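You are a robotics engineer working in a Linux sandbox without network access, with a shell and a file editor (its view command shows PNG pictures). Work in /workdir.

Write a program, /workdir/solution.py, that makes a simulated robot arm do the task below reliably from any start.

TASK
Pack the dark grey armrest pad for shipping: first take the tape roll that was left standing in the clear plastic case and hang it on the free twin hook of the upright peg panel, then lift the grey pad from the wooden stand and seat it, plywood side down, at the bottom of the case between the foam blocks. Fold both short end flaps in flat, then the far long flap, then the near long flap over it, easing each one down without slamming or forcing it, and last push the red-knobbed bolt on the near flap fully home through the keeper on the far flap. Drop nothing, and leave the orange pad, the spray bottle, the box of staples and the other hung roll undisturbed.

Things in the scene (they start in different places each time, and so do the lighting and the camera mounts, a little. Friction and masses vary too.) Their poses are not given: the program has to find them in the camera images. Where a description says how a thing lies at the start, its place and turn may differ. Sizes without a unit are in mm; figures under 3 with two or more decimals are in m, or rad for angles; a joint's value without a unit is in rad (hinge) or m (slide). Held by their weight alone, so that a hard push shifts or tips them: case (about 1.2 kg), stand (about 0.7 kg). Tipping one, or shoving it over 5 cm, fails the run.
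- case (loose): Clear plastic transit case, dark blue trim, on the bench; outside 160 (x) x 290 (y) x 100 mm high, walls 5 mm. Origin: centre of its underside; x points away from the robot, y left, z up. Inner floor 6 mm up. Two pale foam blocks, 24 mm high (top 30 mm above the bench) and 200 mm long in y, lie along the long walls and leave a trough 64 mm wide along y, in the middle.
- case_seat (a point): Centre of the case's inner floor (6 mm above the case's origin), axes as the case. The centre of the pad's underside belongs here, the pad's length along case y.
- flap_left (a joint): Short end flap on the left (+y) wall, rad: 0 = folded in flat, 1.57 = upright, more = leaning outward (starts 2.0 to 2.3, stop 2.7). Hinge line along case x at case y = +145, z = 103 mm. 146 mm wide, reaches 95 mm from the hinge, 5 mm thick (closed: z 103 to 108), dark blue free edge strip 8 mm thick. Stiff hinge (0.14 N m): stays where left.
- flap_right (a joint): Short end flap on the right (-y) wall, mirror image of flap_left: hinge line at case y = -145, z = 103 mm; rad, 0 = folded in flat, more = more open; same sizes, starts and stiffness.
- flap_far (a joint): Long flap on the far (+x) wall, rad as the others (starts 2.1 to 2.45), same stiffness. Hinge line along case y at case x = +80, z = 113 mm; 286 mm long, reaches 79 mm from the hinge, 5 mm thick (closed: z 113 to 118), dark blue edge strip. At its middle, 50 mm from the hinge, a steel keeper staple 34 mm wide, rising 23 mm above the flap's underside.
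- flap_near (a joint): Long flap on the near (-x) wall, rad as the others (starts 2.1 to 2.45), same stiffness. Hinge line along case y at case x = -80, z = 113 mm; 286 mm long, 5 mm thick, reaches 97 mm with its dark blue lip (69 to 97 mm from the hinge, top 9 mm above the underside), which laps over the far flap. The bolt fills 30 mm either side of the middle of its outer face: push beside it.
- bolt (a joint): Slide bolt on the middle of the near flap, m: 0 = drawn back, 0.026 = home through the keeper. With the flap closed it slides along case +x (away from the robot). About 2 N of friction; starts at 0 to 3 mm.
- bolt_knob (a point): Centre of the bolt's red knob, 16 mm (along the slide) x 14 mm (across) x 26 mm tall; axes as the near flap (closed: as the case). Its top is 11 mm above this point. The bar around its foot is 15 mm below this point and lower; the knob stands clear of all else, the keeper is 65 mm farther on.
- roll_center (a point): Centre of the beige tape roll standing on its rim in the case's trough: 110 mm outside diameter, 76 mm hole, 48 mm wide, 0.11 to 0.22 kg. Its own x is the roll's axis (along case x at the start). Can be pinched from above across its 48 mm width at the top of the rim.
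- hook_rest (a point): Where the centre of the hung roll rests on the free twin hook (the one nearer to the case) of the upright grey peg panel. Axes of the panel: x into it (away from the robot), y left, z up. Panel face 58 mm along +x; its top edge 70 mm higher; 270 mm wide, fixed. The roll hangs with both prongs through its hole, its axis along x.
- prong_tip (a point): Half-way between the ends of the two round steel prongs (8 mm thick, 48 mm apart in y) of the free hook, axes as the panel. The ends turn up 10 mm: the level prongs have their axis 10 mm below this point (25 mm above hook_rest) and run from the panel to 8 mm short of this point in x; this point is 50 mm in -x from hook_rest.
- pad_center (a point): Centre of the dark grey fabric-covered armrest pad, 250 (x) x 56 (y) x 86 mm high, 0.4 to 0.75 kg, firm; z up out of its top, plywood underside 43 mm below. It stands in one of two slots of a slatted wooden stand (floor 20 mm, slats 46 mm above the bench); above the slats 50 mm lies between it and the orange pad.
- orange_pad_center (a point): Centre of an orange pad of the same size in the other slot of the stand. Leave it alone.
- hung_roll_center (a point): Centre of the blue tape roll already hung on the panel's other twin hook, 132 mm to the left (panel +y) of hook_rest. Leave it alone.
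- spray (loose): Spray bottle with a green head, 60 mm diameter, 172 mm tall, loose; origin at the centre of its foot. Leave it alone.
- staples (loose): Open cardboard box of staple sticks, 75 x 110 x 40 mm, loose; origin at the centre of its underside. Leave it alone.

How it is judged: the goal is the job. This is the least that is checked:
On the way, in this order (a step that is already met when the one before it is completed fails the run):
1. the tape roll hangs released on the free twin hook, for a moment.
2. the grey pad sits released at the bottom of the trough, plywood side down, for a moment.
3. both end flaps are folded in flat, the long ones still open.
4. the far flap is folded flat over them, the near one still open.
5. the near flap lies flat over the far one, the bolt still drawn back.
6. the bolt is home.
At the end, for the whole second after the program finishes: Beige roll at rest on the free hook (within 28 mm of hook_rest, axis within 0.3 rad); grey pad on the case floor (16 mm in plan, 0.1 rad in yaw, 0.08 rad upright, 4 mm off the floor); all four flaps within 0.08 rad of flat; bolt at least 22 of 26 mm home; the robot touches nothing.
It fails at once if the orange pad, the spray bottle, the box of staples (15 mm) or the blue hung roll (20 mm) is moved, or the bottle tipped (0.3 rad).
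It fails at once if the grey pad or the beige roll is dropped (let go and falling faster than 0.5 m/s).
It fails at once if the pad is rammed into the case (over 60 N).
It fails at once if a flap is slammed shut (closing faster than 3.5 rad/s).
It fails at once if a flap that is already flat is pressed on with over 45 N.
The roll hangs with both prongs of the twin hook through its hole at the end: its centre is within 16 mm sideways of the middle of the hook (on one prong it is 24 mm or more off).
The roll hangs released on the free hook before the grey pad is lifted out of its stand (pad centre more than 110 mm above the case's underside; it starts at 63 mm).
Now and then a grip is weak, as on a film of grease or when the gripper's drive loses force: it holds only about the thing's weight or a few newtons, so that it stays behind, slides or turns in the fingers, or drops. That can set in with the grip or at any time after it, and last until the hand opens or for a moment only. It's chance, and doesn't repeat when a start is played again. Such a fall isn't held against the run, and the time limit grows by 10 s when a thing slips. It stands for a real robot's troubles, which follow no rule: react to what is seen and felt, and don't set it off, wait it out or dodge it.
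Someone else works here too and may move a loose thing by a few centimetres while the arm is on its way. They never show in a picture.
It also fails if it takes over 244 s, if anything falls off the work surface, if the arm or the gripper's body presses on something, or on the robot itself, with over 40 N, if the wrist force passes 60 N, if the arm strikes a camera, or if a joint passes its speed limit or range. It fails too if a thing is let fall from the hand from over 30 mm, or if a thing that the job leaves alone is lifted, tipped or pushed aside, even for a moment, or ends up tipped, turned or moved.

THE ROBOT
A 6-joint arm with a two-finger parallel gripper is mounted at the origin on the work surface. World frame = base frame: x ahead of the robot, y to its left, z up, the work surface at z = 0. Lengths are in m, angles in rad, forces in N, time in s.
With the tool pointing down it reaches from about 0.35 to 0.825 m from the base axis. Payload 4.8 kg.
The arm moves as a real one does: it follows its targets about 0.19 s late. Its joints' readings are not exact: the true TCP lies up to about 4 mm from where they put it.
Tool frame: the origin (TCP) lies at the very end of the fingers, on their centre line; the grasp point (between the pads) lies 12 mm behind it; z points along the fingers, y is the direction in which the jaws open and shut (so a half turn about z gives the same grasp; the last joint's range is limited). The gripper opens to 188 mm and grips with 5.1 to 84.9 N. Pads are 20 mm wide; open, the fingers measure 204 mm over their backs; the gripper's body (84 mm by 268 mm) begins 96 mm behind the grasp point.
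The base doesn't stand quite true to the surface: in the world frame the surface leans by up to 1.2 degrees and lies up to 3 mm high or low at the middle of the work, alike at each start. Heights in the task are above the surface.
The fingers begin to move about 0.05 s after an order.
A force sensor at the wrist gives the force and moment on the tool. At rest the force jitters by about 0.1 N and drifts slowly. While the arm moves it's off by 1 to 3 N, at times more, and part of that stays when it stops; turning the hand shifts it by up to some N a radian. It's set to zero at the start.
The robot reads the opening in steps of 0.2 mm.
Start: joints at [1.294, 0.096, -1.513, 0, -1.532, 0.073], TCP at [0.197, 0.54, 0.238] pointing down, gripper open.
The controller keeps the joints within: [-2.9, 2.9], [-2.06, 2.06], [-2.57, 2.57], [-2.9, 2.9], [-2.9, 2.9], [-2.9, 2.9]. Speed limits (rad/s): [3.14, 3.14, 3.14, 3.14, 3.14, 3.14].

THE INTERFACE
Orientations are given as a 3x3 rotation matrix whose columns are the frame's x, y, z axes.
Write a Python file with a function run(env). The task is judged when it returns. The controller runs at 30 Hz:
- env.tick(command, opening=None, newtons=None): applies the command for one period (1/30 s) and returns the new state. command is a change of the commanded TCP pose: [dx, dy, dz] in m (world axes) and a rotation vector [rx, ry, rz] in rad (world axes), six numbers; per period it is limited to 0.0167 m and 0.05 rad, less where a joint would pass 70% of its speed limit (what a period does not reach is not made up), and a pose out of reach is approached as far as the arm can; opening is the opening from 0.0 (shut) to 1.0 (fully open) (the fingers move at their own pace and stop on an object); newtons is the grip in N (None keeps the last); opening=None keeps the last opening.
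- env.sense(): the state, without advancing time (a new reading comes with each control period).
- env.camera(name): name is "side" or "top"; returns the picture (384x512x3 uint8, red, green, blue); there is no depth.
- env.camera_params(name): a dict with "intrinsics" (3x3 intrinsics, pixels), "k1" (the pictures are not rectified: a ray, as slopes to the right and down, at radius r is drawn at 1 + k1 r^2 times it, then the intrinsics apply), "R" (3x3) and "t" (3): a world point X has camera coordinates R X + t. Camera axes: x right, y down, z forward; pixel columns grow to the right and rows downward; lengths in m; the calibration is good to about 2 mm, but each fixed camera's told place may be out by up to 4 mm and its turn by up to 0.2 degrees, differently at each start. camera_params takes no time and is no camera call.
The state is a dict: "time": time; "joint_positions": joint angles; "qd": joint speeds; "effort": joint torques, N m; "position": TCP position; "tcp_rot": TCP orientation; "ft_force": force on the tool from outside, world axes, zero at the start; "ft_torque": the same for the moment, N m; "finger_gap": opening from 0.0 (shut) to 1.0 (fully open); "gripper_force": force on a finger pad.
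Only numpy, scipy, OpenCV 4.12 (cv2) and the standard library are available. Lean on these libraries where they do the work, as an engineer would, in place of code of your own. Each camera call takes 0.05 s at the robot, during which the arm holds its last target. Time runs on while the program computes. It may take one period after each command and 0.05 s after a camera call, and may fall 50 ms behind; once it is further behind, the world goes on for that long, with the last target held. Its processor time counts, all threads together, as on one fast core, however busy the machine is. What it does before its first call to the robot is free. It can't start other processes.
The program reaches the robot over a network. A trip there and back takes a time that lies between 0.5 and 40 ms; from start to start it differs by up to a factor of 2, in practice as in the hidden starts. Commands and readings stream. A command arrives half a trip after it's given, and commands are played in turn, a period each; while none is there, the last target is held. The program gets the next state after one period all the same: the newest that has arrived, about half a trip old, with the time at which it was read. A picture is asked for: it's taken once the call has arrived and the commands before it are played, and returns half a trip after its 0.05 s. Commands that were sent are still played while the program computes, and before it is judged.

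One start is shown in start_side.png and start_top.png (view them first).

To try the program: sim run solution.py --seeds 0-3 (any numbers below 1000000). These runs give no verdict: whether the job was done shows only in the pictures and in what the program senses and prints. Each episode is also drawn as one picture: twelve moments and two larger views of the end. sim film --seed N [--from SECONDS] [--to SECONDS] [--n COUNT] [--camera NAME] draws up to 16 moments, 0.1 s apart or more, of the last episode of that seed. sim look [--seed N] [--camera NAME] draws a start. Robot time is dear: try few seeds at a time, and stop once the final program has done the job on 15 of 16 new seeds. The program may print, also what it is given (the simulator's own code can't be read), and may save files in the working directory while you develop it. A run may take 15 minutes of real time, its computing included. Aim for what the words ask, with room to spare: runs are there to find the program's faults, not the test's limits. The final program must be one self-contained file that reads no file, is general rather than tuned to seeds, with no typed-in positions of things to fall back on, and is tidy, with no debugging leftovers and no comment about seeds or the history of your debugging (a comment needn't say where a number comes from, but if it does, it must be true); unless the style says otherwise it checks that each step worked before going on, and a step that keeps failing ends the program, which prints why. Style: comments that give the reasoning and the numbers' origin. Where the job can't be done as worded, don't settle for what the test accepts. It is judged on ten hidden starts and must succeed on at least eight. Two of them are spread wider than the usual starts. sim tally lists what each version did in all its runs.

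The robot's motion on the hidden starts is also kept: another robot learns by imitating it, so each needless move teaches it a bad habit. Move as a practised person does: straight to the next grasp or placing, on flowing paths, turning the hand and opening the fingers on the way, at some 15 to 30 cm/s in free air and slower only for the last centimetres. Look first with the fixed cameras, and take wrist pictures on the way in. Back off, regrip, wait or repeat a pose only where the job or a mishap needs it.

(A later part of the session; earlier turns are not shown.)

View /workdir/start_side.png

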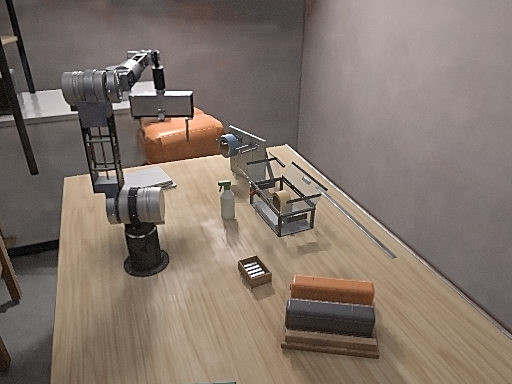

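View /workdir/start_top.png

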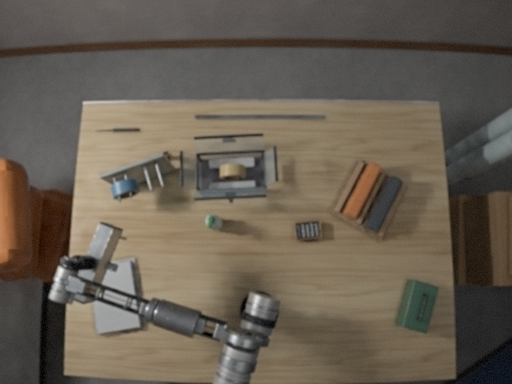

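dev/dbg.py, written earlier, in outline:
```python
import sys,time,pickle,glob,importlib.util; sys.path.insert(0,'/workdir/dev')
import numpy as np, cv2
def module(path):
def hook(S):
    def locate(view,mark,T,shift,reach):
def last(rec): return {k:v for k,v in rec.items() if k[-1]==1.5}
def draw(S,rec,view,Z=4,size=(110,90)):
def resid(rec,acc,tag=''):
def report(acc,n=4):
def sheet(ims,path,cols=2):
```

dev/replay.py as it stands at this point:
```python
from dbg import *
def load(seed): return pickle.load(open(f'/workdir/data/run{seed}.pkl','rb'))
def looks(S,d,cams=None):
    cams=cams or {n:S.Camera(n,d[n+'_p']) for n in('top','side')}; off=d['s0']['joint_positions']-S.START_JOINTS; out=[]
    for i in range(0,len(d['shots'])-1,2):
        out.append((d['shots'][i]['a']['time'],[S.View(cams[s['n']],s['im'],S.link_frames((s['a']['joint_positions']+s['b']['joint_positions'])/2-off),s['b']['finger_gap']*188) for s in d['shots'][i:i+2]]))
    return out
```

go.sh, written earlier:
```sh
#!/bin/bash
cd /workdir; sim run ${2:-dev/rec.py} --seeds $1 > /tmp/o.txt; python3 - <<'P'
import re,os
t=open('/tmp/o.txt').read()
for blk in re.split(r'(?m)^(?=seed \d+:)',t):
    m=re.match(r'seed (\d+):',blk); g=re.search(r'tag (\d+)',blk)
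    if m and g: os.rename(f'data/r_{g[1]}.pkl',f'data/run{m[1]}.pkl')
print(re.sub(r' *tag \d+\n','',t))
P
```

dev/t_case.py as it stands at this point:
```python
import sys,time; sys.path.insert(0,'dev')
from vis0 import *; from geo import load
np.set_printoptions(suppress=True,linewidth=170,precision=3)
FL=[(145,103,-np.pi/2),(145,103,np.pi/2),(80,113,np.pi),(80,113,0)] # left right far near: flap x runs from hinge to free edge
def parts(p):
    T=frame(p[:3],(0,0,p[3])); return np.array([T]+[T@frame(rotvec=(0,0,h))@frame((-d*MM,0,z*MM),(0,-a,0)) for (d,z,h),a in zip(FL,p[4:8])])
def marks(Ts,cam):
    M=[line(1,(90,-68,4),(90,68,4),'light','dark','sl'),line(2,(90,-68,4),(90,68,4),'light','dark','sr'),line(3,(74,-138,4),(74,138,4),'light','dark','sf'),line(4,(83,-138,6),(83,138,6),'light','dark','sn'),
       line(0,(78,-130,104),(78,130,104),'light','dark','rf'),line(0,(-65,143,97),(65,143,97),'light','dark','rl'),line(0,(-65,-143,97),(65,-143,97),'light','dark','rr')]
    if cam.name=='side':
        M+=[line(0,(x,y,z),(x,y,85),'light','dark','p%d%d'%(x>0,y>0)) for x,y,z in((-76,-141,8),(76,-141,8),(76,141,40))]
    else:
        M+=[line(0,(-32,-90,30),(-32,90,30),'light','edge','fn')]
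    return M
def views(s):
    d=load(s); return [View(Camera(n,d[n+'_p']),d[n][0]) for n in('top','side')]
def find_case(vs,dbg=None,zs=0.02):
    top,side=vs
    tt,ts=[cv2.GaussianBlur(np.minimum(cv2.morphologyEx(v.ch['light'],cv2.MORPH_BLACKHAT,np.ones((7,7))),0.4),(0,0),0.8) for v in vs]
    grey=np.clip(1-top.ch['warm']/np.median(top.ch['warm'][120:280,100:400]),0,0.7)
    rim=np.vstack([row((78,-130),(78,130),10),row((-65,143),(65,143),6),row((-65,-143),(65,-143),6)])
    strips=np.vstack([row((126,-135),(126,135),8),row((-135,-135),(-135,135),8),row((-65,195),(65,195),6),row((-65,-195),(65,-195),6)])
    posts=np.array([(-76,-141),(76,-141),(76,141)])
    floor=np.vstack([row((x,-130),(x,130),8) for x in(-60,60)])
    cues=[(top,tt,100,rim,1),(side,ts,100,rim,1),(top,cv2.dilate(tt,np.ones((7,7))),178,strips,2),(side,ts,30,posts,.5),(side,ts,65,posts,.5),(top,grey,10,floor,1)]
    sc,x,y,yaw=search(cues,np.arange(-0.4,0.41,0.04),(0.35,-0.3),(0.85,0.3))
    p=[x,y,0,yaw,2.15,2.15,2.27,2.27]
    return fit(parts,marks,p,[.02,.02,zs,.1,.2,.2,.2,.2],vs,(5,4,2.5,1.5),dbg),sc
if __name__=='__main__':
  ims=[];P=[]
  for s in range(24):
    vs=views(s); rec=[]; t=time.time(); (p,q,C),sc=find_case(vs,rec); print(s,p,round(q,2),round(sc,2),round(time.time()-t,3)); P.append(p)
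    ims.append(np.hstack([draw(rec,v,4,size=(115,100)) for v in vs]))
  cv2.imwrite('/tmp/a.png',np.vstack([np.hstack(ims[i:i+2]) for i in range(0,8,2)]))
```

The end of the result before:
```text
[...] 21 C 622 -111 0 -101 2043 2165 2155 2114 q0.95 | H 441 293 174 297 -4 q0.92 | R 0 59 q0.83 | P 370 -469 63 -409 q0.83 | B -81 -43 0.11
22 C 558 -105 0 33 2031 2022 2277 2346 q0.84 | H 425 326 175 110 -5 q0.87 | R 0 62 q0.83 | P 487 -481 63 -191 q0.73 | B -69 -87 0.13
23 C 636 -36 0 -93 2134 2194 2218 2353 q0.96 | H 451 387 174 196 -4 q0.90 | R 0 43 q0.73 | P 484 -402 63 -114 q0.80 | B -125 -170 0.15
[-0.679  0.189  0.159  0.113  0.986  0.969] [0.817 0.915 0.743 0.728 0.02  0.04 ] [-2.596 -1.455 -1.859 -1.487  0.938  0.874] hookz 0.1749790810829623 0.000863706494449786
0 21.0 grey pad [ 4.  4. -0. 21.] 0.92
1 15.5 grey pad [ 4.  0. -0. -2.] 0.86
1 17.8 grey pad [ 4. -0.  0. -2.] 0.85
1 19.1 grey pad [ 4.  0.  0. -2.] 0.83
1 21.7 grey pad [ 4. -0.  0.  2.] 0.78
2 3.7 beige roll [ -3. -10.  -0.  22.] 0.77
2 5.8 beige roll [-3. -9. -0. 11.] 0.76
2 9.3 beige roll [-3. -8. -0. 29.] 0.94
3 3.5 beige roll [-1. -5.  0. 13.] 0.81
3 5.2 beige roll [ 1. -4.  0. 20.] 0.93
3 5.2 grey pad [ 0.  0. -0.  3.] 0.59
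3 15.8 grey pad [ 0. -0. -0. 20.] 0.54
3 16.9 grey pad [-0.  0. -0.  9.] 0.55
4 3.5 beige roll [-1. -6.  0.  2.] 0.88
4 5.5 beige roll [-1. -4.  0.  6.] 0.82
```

```bash
cd /workdir; time dev/go.sh 0-2,21,17,5,6,15 2>&1 | grep -v "drawn"
```

```text
seed 0: ran (51.25 s, 0.05 s of it while the program computed)
  peaks (forces smoothed over 0.04 s; joint_speed as a share of its limit): {'wrist_N': 14.53, 'joint_speed': 0.26}
  printed:
    10.9 hung at [ 0.7 -1.5  1.9] [-0.72 -1.32  0.55 -0.32 -0.01 -0.03]
    16.8 pad gripped [ 0.48 -0.11 -0.4   0.07 -0.01 -0.01] 55.63764880952381 8.0
    22.3 seated True [ 0.3 -0.3 63.2] 6.2 [-1.22 -0.08 -0.95  0.18  0.38  0.03]
    TROUGH centre -0.8 play 7.5
    31.3 right True -0.5 [ 0.36  1.91  3.8   0.44 -0.1  -0.03]
    36.4 left True -0.4 [-0.4   0.64  2.24  0.16  0.02 -0.01]
    40.6 far True -0.4 [ 0.05 -0.11  3.04 -0.1  -0.01 -0.  ]
    45.5 near True -0.4 [ 0.28  0.19  4.5   0.08 -0.12 -0.  ]
    48.4 bolt True [-25.3   0.2 142.6] [-3.51  2.63  0.56  0.64  0.73  0.03]
    49.8 knob [-12.5 -13.5 146. ] 0.7073132991790771
    49.8 Packed in 49.9 s.
seed 1: ran (52.2 s, 0.05 s of it while the program computed)
  peaks (forces smoothed over 0.04 s; joint_speed as a share of its limit): {'wrist_N': 16.34, 'joint_speed': 0.25}
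  printed:
    11.1 hung at [-0.1 -1.2 -0.7] [ 0.24 -0.39  1.09 -0.27  0.03  0.01]
    17.3 pad gripped [-0.54  0.87 -0.24  0.06 -0.08 -0.  ] 55.63764880952381 9.95210376617456
    23.3 seated True [ 3.5 -0.1 59. ] 0.1 [-0.17  0.03 -1.48  0.18 -0.14  0.  ]
    TROUGH centre 1.4 play 8.1
    32.5 right True -0.5 [ 1.31  0.87  4.12  0.11 -0.26 -0.01]
    37.5 left True -0.4 [-0.17  0.68  4.12 -0.    0.2  -0.01]
    41.6 far True -0.4 [ 1.45  0.48  3.75  0.02 -0.29 -0.  ]
    46.5 near True -0.4 [ 1.15  0.55  2.21  0.03 -0.2  -0.  ]
    49.3 bolt True [-24.9   0.4 142.4] [-3.46  2.25  0.51  0.48  0.85  0.02]
    50.8 knob [-13.   -8.7 146.1] 0.8366571068763733
    50.8 Packed in 50.8 s.
seed 2: ran (16.23 s)
  peaks (forces smoothed over 0.04 s; joint_speed as a share of its limit): {'wrist_N': 53.49, 'joint_speed': 0.22}
  printed:
    12.1 hung at [ 2.1 -3.   0.9] [ 0.16 -1.77  1.24 -0.49 -0.03 -0.06]
    13.1 13.1 s, trying to seat the pad: the hand ran into something
    13.3 13.3 s, trying to seat the pad: the hand ran into something
    13.5 13.5 s, trying to seat the pad: the hand ran into something
    13.7 13.7 s, trying to seat the pad: the hand ran into something
    13.7 Stopped at 13.7 s: could not seat the pad in 4 tries; the last time the hand ran into something
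seed 21: ran (51.58 s)
  peaks (forces smoothed over 0.04 s; joint_speed as a share of its limit): {'wrist_N': 12.93, 'joint_speed': 0.29}
  printed:
    11.4 hung at [ 0.7 -1.7  0.9] [ 0.63 -0.06  0.05 -0.11 -0.08  0.01]
    17.5 pad gripped [ 0.65  0.56 -0.83  0.06 -0.11 -0.03] 55.63764880952381 24.094200134232153
    23.6 seated True [ 0.6 -0.3 72.6] -0.5 [ 0.33  0.13 -2.89  0.21  0.28  0.04]
    TROUGH centre -1.7 play 8.3
    32.5 right True -0.3 [ 0.57  0.63  3.76  0.09 -0.1   0.  ]
    37.3 left True -0.4 [ 0.09  0.82  3.45  0.18  0.01 -0.01]
    41.5 far True -0.4 [-2.11  0.4   3.88  0.06  0.62  0.  ]
    46.1 near True -0.4 [ 0.39 -0.18  2.44 -0.11 -0.04 -0.  ]
    48.8 bolt True [-27.6  -0.3 142.8] [-2.76  0.85  3.2   0.24  0.73  0.03]
    50.2 knob [-13.1  -9.4 146. ] 0.7571362853050232
    50.2 Packed in 50.3 s.
seed 17: ran (54.91 s, 0.07 s of it while the program computed)
  peaks (forces smoothed over 0.04 s; joint_speed as a share of its limit): {'wrist_N': 14.5, 'joint_speed': 0.29}
  printed:
    10.8 hung at [ 0.2 -2.1  3.3] [-0.24 -0.56  0.27 -0.21 -0.04 -0.01]
    17.1 pad gripped [ 0.6   0.42  0.36  0.04 -0.05  0.01] 55.63764880952381 8.0
    17.8 17.8 s, trying to seat the pad: it slipped out of the fingers
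    20.1 pad gripped [ 0.19 -0.74  0.07  0.11 -0.05  0.  ] 55.63764880952381 8.0
    26.2 seated True [ 0.3 -0.1 63.2] 6.2 [-0.35 -0.05 -1.86  0.05  0.16  0.  ]
    TROUGH centre -1.3 play 7.5
    35.0 right True -0.4 [ 0.31  0.29  4.3   0.11 -0.05 -0.  ]
    39.9 left True -0.5 [ 0.13  0.66  4.03  0.03 -0.01  0.01]
    44.3 far True -0.4 [-2.11 -0.32  4.94 -0.07  0.61  0.01]
    49.2 near True -0.4 [ 0.88  0.33  2.55  0.05 -0.15  0.01]
    52.0 bolt True [-27.2   0.3 142.5] [-3.02  2.37  0.73  0.49  0.68  0.04]
    53.5 knob [-13.6 -14.4 146.1] 0.7080793976783752
    53.5 Packed in 53.5 s.
seed 5: ran (52.37 s)
  peaks (forces smoothed over 0.04 s; joint_speed as a share of its limit): {'wrist_N': 16.03, 'joint_speed': 0.24}
  printed:
    11.7 hung at [-0.  -0.4 -3. ] [ 0.3  -0.46 -0.35 -0.07 -0.02  0.01]
    17.7 pad gripped [ 1.06  0.08 -0.11  0.04 -0.14 -0.02] 55.63764880952381 8.0
    23.9 seated True [ 0.3 -0.  56.6] -0.4 [-0.88 -0.59 -0.18  0.24  0.37  0.06]
    TROUGH centre -1.0 play 8.0
    32.8 right True -0.4 [ 0.36  0.27  3.81  0.13 -0.03  0.01]
    37.9 left True -0.5 [ 0.14 -0.49  3.42 -0.06 -0.01  0.01]
    42.0 far True -0.4 [-2.19  0.16  4.21  0.08  0.61  0.01]
    46.9 near True -0.4 [ 0.83 -0.35  2.33 -0.01 -0.15  0.01]
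    49.5 bolt True [-27.2   0.9 142.7] [-3.48  0.5   2.37  0.21  0.78  0.02]
    51.0 knob [-11.2  -7.4 146. ] 0.7297577857971191
    51.0 Packed in 51.1 s.
seed 6: ran (52.55 s, 0.05 s of it while the program computed)
  peaks (forces smoothed over 0.04 s; joint_speed as a share of its limit): {'wrist_N': 17.65, 'joint_speed': 0.26}
  printed:
    12.1 hung at [ 0.7 -2.6  0.8] [-0.38 -1.26  0.21 -0.29 -0.11 -0.02]
    18.4 pad gripped [-0.08 -0.08  0.41  0.1   0.02 -0.01] 55.63764880952381 15.623052307174362
    24.0 seated True [ 0.2 -0.1 64.2] -0.4 [-0.28 -0.06 -2.4   0.1   0.05  0.01]
    TROUGH centre -1.3 play 8.2
    33.1 right True -0.4 [-1.83  2.39  4.17  0.55  0.42 -0.  ]
    38.0 left True -0.4 [-1.21 -1.22  2.52 -0.32  0.32 -0.01]
    42.2 far True -0.5 [-1.75  0.76  3.55  0.2   0.33 -0.02]
    46.9 near True -0.4 [ 0.6  -0.34  2.07  0.   -0.17 -0.02]
    49.7 bolt True [-26.7  -0.4 142.8] [-3.16 -0.15  1.54  0.    0.63 -0.01]
    51.1 knob [-11.7 -10.3 146. ] 0.8047244548797607
    51.1 Packed in 51.2 s.
seed 15: ran (50.93 s, 0.05 s of it while the program computed)
  peaks (forces smoothed over 0.04 s; joint_speed as a share of its limit): {'wrist_N': 15.57, 'joint_speed': 0.24}
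  printed:
    11.3 hung at [ 0.2 -0.2 -1.3] [-0.35 -0.1   0.24 -0.03 -0.01  0.01]
    17.1 pad gripped [ 0.05 -0.8   1.46  0.13 -0.11 -0.02] 55.63764880952381 8.0
    22.9 seated True [ 0.2 -0.3 61.1] 4.1 [-0.54  0.01 -4.43  0.14  0.1   0.04]
    TROUGH centre -0.0 play 7.7
    31.5 right True -0.4 [-0.42  0.4   4.32  0.15  0.06  0.  ]
    36.4 left True -0.5 [-0.43  0.15  4.34  0.12  0.01 -0.  ]
    40.4 far True -0.4 [ 0.09 -1.39  3.09 -0.28 -0.02  0.  ]
    45.2 near True -0.4 [ 0.54 -0.03  3.14  0.01 -0.17  0.  ]
    48.0 bolt True [-25.9   0.5 142.5] [-3.2   3.01  1.03  0.66  0.75  0.04]
    49.5 knob [ -9.5  -5.1 146. ] 0.4766027331352234
    49.5 Packed in 49.6 s.
8 run


real	2m12.333s
user	0m0.072s
sys	0m0.021s
```

```bash
cd /workdir; cat > dev/slips.py <<'E'
from dbg import *
for s in sys.argv[1:]:
    d=pickle.load(open(f'/workdir/data/run{s}.pkl','rb')); L=d['log']; t=np.array([l['time'] for l in L]); sq=np.array([l['gripper_force'] for l in L]); g=np.array([l['finger_gap']*188 for l in L]); o=np.array([1 if l['o'] is None else l['o'] for l in L])
    on=np.flatnonzero((sq[1:]>20)&(sq[:-1]<=20)&(g[1:]>10))+1; last=-1
    for i in on:
        if i<=last: continue
        j=i
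        while j+1<len(L) and o[j+1]==0 and g[j+1]>g[i]-5: j+=1
        last=j; w=np.flatnonzero(sq[i+1:j+1]<56)+i+1
        txt=''
        if len(w): txt='WEAK from +%.2f to +%.2f at z=%.0f'%(t[w[0]]-t[i],t[w[-1]]-t[i],1e3*(L[w[0]]['position'][2]-L[i]['position'][2]))+' sq '+str(sq[w[0]-1:w[0]+12].round())+' fz '+str(np.round([l['ft_force'][2] for l in L[w[0]-1:w[0]+12]]))
        print(s,'grip %.0f at %.1f for %.1f sq0 %.0f'%(g[i+1],t[i],t[j]-t[i],sq[i+1]),'lost' if g[j+1]<g[i]-5 else '',txt)
E
python3 dev/slips.py 0 1 2 3 4 5 6 15 17 21; python3 dev/plot.py 17 12 28 | grep -v case
```

View /tmp/plot.png

```text
0 grip 47 at 5.3 for 5.5 sq0 60  
0 grip 56 at 16.8 for 9.3 sq0 60  WEAK from +0.63 to +0.63 at z=36 sq [60. 44. 60. 60. 60. 60. 60. 60. 60. 60. 60. 60. 60.] fz [-6. -5. -6. -8. -8. -8. -8. -7. -7. -6. -6. -7. -7.]
1 grip 47 at 5.4 for 5.7 sq0 60  
1 grip 56 at 17.2 for 10.1 sq0 60  
2 grip 47 at 5.8 for 6.3 sq0 60  
0.1 calibrate [-2.07  1.68] 1.00
0.1 calibrate [0.15 0.34] 1.00
0.4 hook 619.6 323.9 174.7 281.5 -2.7 q0.89
0.4 beige roll 584.3 2.4 61.0 -28.9 q0.77
0.4 >take_roll
3.9 beige roll 583.2 -1.1 61.0 -36.9 q0.81
4.0 beige roll 582.8 -1.0 61.0 -35.1 q0.81
5.7 calibrate [0.03 0.08] 0.82
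5.7 calibrate [ 0.41 -1.07] 0.85
5.7 hook 620.1 324.8 171.1 281.1 -3.1 q0.89
5.8 beige roll 582.7 1.4 61.0 -29.3 q0.77
5.8 >hang_roll
11.2 >take_pad
11.2 grey pad 463.3 -491.0 63.0 -11.8 q0.74
15.0 grey pad 463.0 -491.4 63.0 -15.7 q0.68
15.1 grey pad 463.0 -491.4 63.0 -15.8 q0.68
16.2 grey pad 464.4 -491.1 63.0 11.7 q0.56
16.2 grey pad 464.3 -491.1 63.0 11.5 q0.56
17.2 >seat_pad
17.8 >take_pad
18.0 grey pad 463.2 -493.3 63.0 10.0 q0.65
18.0 grey pad 463.2 -493.3 63.0 10.4 q0.65
19.1 grey pad 464.7 -492.9 63.0 23.3 q0.57
19.1 grey pad 464.7 -492.9 63.0 23.3 q0.57
20.1 >seat_pad
30.3 >fold False 1
35.0 >fold False 0
39.9 >fold False 2
44.3 >fold False 3
49.2 >shoot_bolt False
Traceback (most recent call last):
  File "/workdir/dev/slips.py", line 12, in <module>
    print(s,'grip %.0f at %.1f for %.1f sq0 %.0f'%(g[i+1],t[i],t[j]-t[i],sq[i+1]),'lost' if g[j+1]<g[i]-5 else '',txt)
                                                                                            ~^^^^^
IndexError: index 429 is out of bounds for axis 0 with size 429
```

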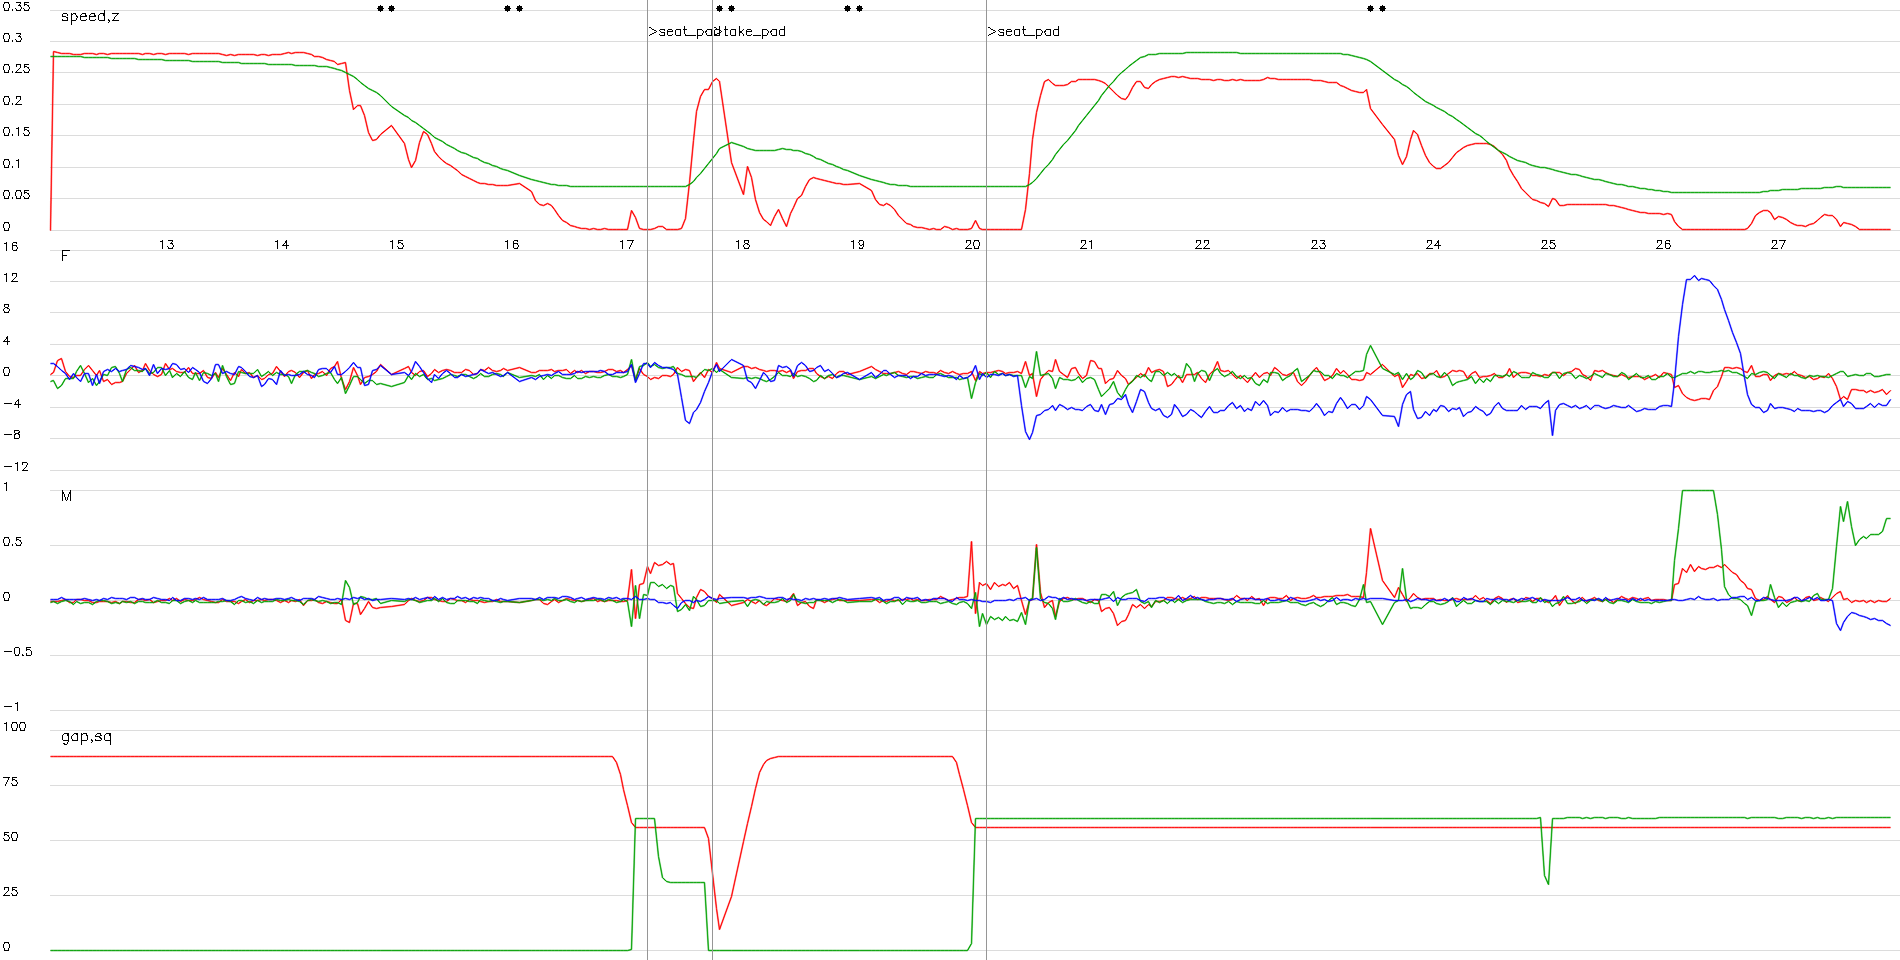

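```bash
cd /workdir; sed -i 's/g\[j+1\]<g\[i\]-5 else/g[min(j+1,len(g)-1)]<g[i]-5 else/' dev/slips.py; python3 dev/slips.py 3 4 5 6 15 17 21; cat > dev/cal.py <<'E'
from dbg import *
for s in sys.argv[1:]:
    d=pickle.load(open(f'/workdir/data/run{s}.pkl','rb')); print(s,*['%5.2f %5.2f q%.1f |'%(*e[2][0],e[2][1]) for e in d['ev'] if e[1]=='calibrate'], [ (e[2][0][:3]*1e3).round(1).tolist() for e in d['ev'] if e[1]=='hook'])
E
python3 dev/cal.py 0 1 2 5 6 15 17 21
```

```text
3 grip 47 at 5.4 for 6.2 sq0 60  
3 grip 56 at 19.9 for 6.0 sq0 60  WEAK from +0.60 to +0.63 at z=37 sq [60. 39. 35. 60. 60. 60. 60. 60. 60. 60. 60. 60. 60.] fz [-5. -4. -3. -5. -6. -5. -6. -5. -6. -6. -6. -6. -5.]
4 grip 47 at 9.2 for 6.6 sq0 60  
4 grip 56 at 21.8 for 5.8 sq0 60  
5 grip 47 at 6.0 for 5.7 sq0 60  
5 grip 56 at 17.7 for 10.0 sq0 60  
6 grip 47 at 5.9 for 6.1 sq0 60  
6 grip 56 at 18.4 for 9.5 sq0 60  
15 grip 47 at 5.9 for 5.4 sq0 60  
15 grip 56 at 17.0 for 9.6 sq0 60  
17 grip 47 at 5.7 for 5.2 sq0 60  
17 grip 56 at 17.1 for 0.6 sq0 60 lost WEAK from +0.20 to +0.63 at z=-0 sq [60. 43. 33. 31. 31. 31. 31. 31. 31. 31. 31. 31. 31.] fz [ 2.  1.  1.  1.  1.  1.  0. -3. -6. -6. -5. -4. -3.]
17 grip 56 at 20.1 for 9.8 sq0 60  WEAK from +4.94 to +4.97 at z=30 sq [60. 34. 30. 60. 60. 60. 60. 60. 60. 60. 60. 60. 60.] fz [-4. -4. -3. -8. -4. -4. -4. -4. -4. -4. -4. -4. -4.]
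21 grip 47 at 5.8 for 5.6 sq0 60  
21 grip 56 at 17.4 for 9.9 sq0 60  
0 -1.10 -0.98 q1.0 |  0.86 -0.26 q1.0 |  0.24 -0.29 q1.0 |  0.36  0.24 q0.9 | [[508.5, 451.4, 173.6], [507.8, 452.3, 173.0]]
1 -2.17  0.92 q1.0 |  1.12  1.22 q0.9 | -0.74 -0.03 q0.9 |  0.81 -0.23 q0.9 | [[455.1, 420.0, 174.9], [453.7, 418.0, 175.4]]
2 -0.78 -1.46 q1.0 |  0.64 -0.56 q0.9 |  0.18 -0.52 q0.8 |  0.45 -1.03 q0.7 | [[400.6, 425.0, 175.8], [399.3, 425.6, 173.7]]
5 -0.39 -0.00 q1.0 | -0.18 -0.36 q0.9 | -0.51  0.18 q0.7 |  0.95 -0.49 q0.9 | [[558.2, 265.2, 176.9], [557.1, 263.9, 177.4]]
6  0.25  1.38 q1.0 |  1.22  0.05 q1.0 | -0.33 -0.99 q0.6 |  0.44 -0.48 q0.8 | [[492.4, 393.4, 174.6], [490.4, 392.5, 173.7]]
15 -1.22  0.57 q1.0 |  0.38  0.62 q1.0 | -0.01 -0.35 q0.9 |  0.49  0.11 q0.9 | [[579.1, 274.5, 175.1], [577.8, 274.4, 175.6]]
17 -2.07  1.68 q1.0 |  0.15  0.34 q1.0 |  0.03  0.08 q0.8 |  0.41 -1.07 q0.8 | [[619.6, 323.9, 174.7], [620.1, 324.8, 171.1]]
21 -2.56 -0.92 q1.0 |  0.59  0.75 q1.0 |  0.19 -0.44 q0.8 |  0.22  0.12 q0.9 | [[441.0, 293.4, 173.9], [440.2, 294.0, 173.5]]
```

```bash
cd /workdir; cat > dev/t_handrun.py <<'E'
from replay import *
S=module('/workdir/solution.py'); rec=hook(S); acc={}; ims=[]; R=[]
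for s in sys.argv[1:]:
    d=load(s); ks=[e[3] for e in d['ev'] if e[1]=='calibrate']; L=looks(S,d); o=[]
    for tag,k in(('start',ks[0]),('case',ks[2])):
        vs=L[k//2-1][1]; rec.clear(); o+=[S.calibrate(v,1e3)[0] for v in vs]; resid(rec,acc,tag)
        if tag=='case': ims.append(np.hstack([draw(S,rec,v,6,(w,h)) for v,w,h in zip(vs,(50,95),(90,90))]))
    R.append(np.ravel(o)); print(s,np.ravel(o).round(2),(np.ravel(o)[4:]-np.ravel(o)[:4]).round(2))
R=np.array(R); print(R.mean(0),(R[:,4:]-R[:,:4]).mean(0),(R[:,4:]-R[:,:4]).std(0)); report(acc); sheet(ims[:6],'/tmp/a.png')
E
python3 dev/t_handrun.py 17 2 1 6 0 3 4 5 15 21
```

View /tmp/a.png

```text
17 [-2.07  1.68  0.15  0.34 -1.45  1.38  0.52 -0.82] [ 0.62 -0.31  0.36 -1.16]
2 [-0.78 -1.46  0.64 -0.56 -0.34 -1.33  0.95 -1.45] [ 0.44  0.13  0.31 -0.89]
1 [-2.17  0.92  1.12  1.22 -2.25  0.58  1.61  0.68] [-0.08 -0.34  0.49 -0.54]
6 [ 0.25  1.38  1.22  0.05 -0.15 -0.08  1.38 -0.43] [-0.4  -1.46  0.16 -0.48]
0 [-1.1  -0.98  0.86 -0.26 -0.48 -0.98  0.89  0.05] [ 0.62 -0.    0.04  0.31]
3 [ 0.08  0.08  1.35  1.34  0.51 -0.41  1.29  0.48] [ 0.43 -0.49 -0.06 -0.87]
4 [-0.06  0.56 -0.15 -0.02  0.8   0.97  0.28 -0.36] [ 0.86  0.4   0.43 -0.33]
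5 [-0.39 -0.   -0.18 -0.36 -0.75  0.18  0.82 -0.76] [-0.37  0.18  1.   -0.4 ]
15 [-1.22  0.57  0.38  0.62 -0.83  0.09  0.77  0.58] [ 0.39 -0.47  0.39 -0.04]
21 [-2.56 -0.92  0.59  0.75 -1.5  -0.94  0.65  0.68] [ 1.06 -0.02  0.06 -0.07]
[-1.003  0.183  0.597  0.311 -0.644 -0.055  0.916 -0.137] [ 0.359 -0.237  0.319 -0.447] [0.467 0.494 0.286 0.422]
case side 0 light [  24.   50. -223.] edge 10 med 0.16 mad 0.16 sd 0.19 w 0.97
case side 0 light [  24.  -50. -223.] edge 10 med 0.41 mad 0.28 sd 0.57 w 0.91
case side 0 light [  24. -134. -135.] rise 10 med 0.19 mad 0.21 sd 0.17 w 0.86
case side 0 light [ -24.   60. -127.] dark 10 med 0.50 mad 0.32 sd 0.23 w 1.00
case side 0 light [ -24.  -60. -127.] dark 10 med 0.17 mad 0.21 sd 0.28 w 0.98
case side 0 light [ -24.  132. -135.] dark 10 med 0.26 mad 0.08 sd 0.13 w 0.98
case side 0 light [ -24. -130. -135.] fall 10 med -0.49 mad 0.09 sd 0.19 w 1.00
case top 0 light [ -20.  132. -223.] dark 10 med 0.26 mad 0.18 sd 0.19 w 0.99
case top 0 light [ -20. -130. -223.] fall 9 med -0.36 mad 0.49 sd 0.38 w 1.00
case top 0 light [ -20. -134. -127.] rise 5 med -0.58 mad 0.42 sd 0.42 w 0.87
case top 0 tint [  24. -125. -223.] rise 10 med 0.19 mad 0.07 sd 0.29 w 0.93
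case top 0 tint [ -24. -125. -223.] fall 9 med -0.00 mad 0.07 sd 0.09 w 0.74
start side 0 light [  24.   50. -223.] edge 10 med 0.12 mad 0.17 sd 0.23 w 0.89
start side 0 light [  24.  -50. -223.] edge 10 med 0.23 mad 0.20 sd 0.22 w 0.95
start side 0 light [ -24.   60. -127.] dark 10 med 0.04 mad 0.07 sd 0.14 w 1.00
start side 0 light [ -24.  -60. -127.] dark 10 med -0.17 mad 0.13 sd 0.15 w 1.00
start side 0 light [ -24.  132. -135.] dark 10 med 0.15 mad 0.10 sd 0.13 w 1.00
start side 0 light [ -24. -132. -135.] dark 10 med -0.22 mad 0.16 sd 0.12 w 1.00
start top 0 light [ -20.  132. -223.] dark 10 med 0.12 mad 0.12 sd 0.11 w 1.00
start top 0 light [ -20. -132. -223.] dark 10 med -0.21 mad 0.21 sd 0.15 w 0.97
start top 0 tint [  24. -125. -223.] rise 10 med 0.02 mad 0.01 sd 0.02 w 1.00
```

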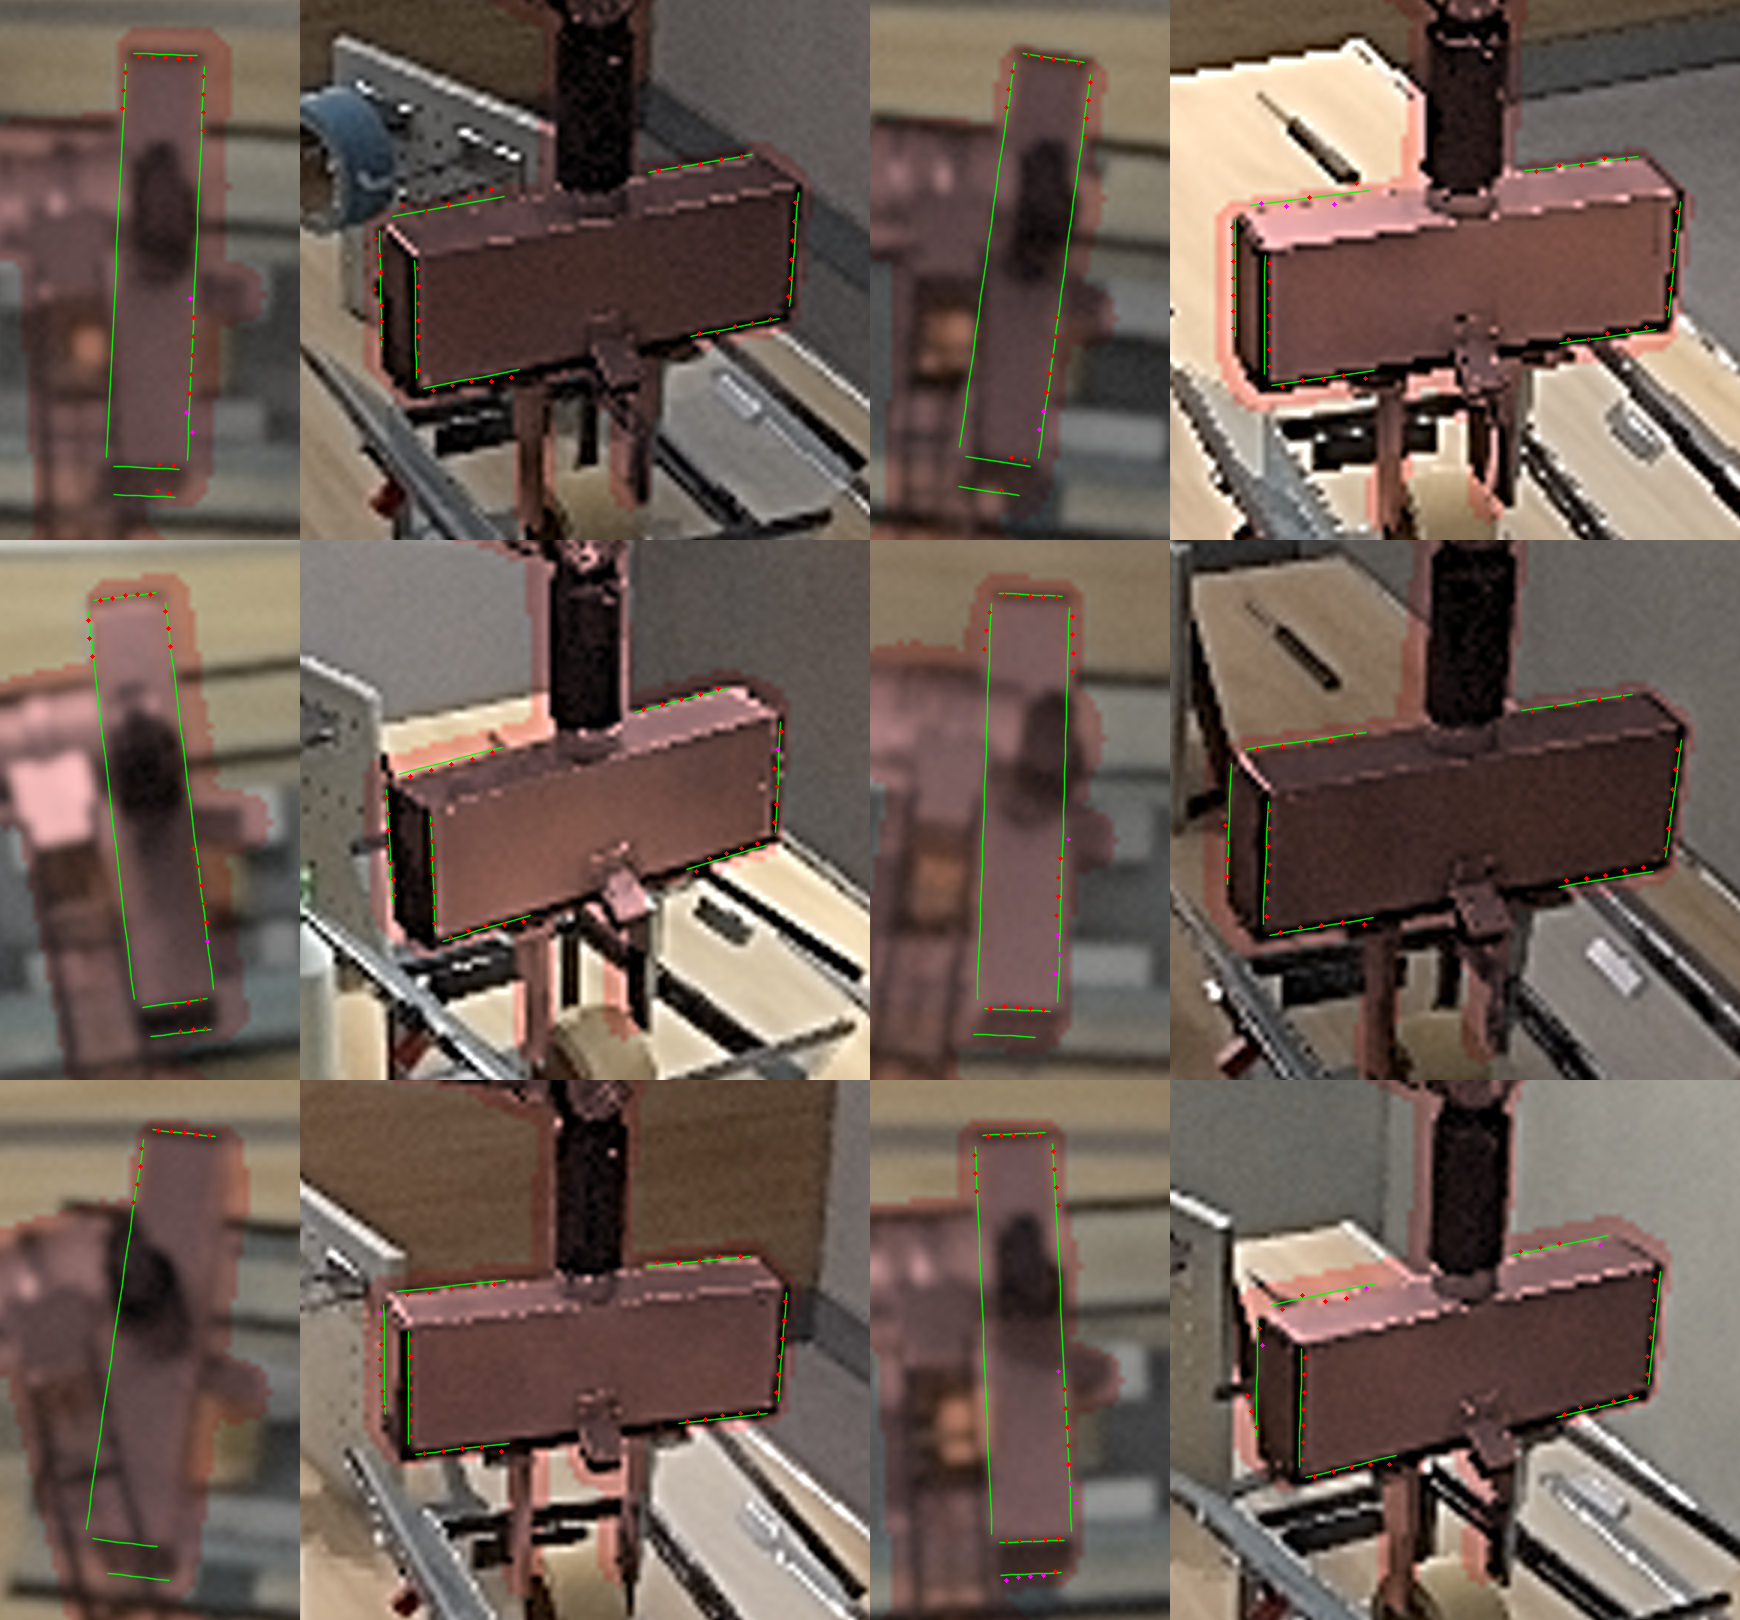

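```bash
cd /workdir; cat > /tmp/v.py <<'E'
import sys; sys.path.insert(0,'/workdir/dev')
from replay import *
S=module('/workdir/solution.py'); rec=hook(S); data=[]
for s in (17,2,1,6,0,3,4,5,15,21):
    d=load(s); ks=[e[3] for e in d['ev'] if e[1]=='calibrate']; L=looks(S,d); data.append([L[k//2-1][1] for k in(ks[0],ks[2])])
st=[static(S,s) for s in range(24)]
def mk(which):
  def f(frames,camera):
    T=frames[0]; eye=S.within(T,camera.eye); x=np.sign(eye[0])*24.5; M=[]; low,high=-127,-223
    for end in(-1,1):
        y=133.5*end; post=lambda x,y:((x,y,low-8),(x,y,high+8))
        if 'a' in which: M.append(S.step(*post(x,y-3.5*end),(0,-end,0),T,camera,'log'))
        if 'A' in which: M.append(S.step(*post(x,y-3.5*end),(0,-end,0),T,camera,'light'))
        if 'b' in which: M.append(S.step((x,45*end,low-3),(x,125*end,low-3),(0,0,-1),T,camera,'log'))
        if 'B' in which: M.append(S.step((x,45*end,low-3),(x,125*end,low-3),(0,0,-1),T,camera,'light'))
        if 'c' in which: M.append(S.line((x,60*end,low),(x,125*end,low),'log','dark'))
        if 'd' in which: M.append(S.line((-x,50*end,high),(-x,125*end,high),'light','edge'))
        if 'e' in which: M.append(S.step((x,45*end,high+1),(x,125*end,high+1),(0,0,-1),T,camera,'log'))
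        if 'f' in which: M.append(S.step((x,45*end,low+2),(x,125*end,low+2),(0,0,1),T,camera,'log'))
    return M
  return f
for w in('ab','AB','ac','ad','ae','abe','abf','abde'):
    S.hand_marks=mk(w); acc={}
    R=[]
    for dd in data:
        o=[]
        for tag,vs in zip('sc',dd): rec.clear(); o+=list(S.calibrate(vs[1],1e3)[0]); resid(rec,acc,tag)
        R.append(o)
    R=np.array(R); D=R[:,2:]-R[:,:2]; print(w,'diff',D.mean(0),D.std(0),'static mean',np.mean([S.calibrate(v[1],1e3)[0] for v in st],0))
    if w=='abe': report(acc)
E
python3 /tmp/v.py
```

```text
ab diff [ 0.548 -0.198] [0.263 0.377] static mean [-0.017 -0.401]
AB diff [ 0.687 -0.195] [0.204 0.395] static mean [-0.075 -0.484]
ac diff [ 0.467 -0.412] [0.251 0.384] static mean [0.054 0.101]
ad diff [ 0.45  -0.436] [0.241 0.541] static mean [0.084 0.272]
ae diff [ 0.399 -0.189] [0.301 1.144] static mean [0.129 0.611]
abe diff [ 0.404 -0.279] [0.288 0.418] static mean [0.068 0.171]
c side 0 log [ -24.   45. -130.] rise 10 med 0.75 mad 0.15 sd 0.13 w 1.00
c side 0 log [ -24.   45. -222.] rise 10 med -0.25 mad 0.22 sd 0.18 w 1.00
c side 0 log [ -24.  -45. -130.] fall 10 med -0.17 mad 0.16 sd 0.15 w 1.00
c side 0 log [ -24.  -45. -222.] fall 9 med 0.42 mad 0.01 sd 0.03 w 1.00
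c side 0 log [ -24.  130. -135.] rise 10 med 0.54 mad 0.04 sd 0.11 w 1.00
c side 0 log [ -24. -130. -135.] fall 10 med -0.51 mad 0.05 sd 0.08 w 1.00
s side 0 log [ -24.   45. -130.] rise 10 med 0.51 mad 0.10 sd 0.27 w 1.00
s side 0 log [ -24.   45. -222.] rise 10 med -0.53 mad 0.17 sd 0.36 w 0.95
s side 0 log [ -24.  -45. -130.] fall 10 med -0.64 mad 0.14 sd 0.24 w 1.00
s side 0 log [ -24.  -45. -222.] fall 10 med 0.61 mad 0.04 sd 0.32 w 0.90
s side 0 log [ -24.  130. -135.] rise 10 med 0.59 mad 0.12 sd 0.13 w 1.00
s side 0 log [ -24. -130. -135.] fall 10 med -0.58 mad 0.10 sd 0.14 w 1.00
abf diff [ 0.479 -0.245] [0.253 0.373] static mean [0.046 0.048]
abde diff [ 0.405 -0.28 ] [0.276 0.377] static mean [0.061 0.12 ]
```

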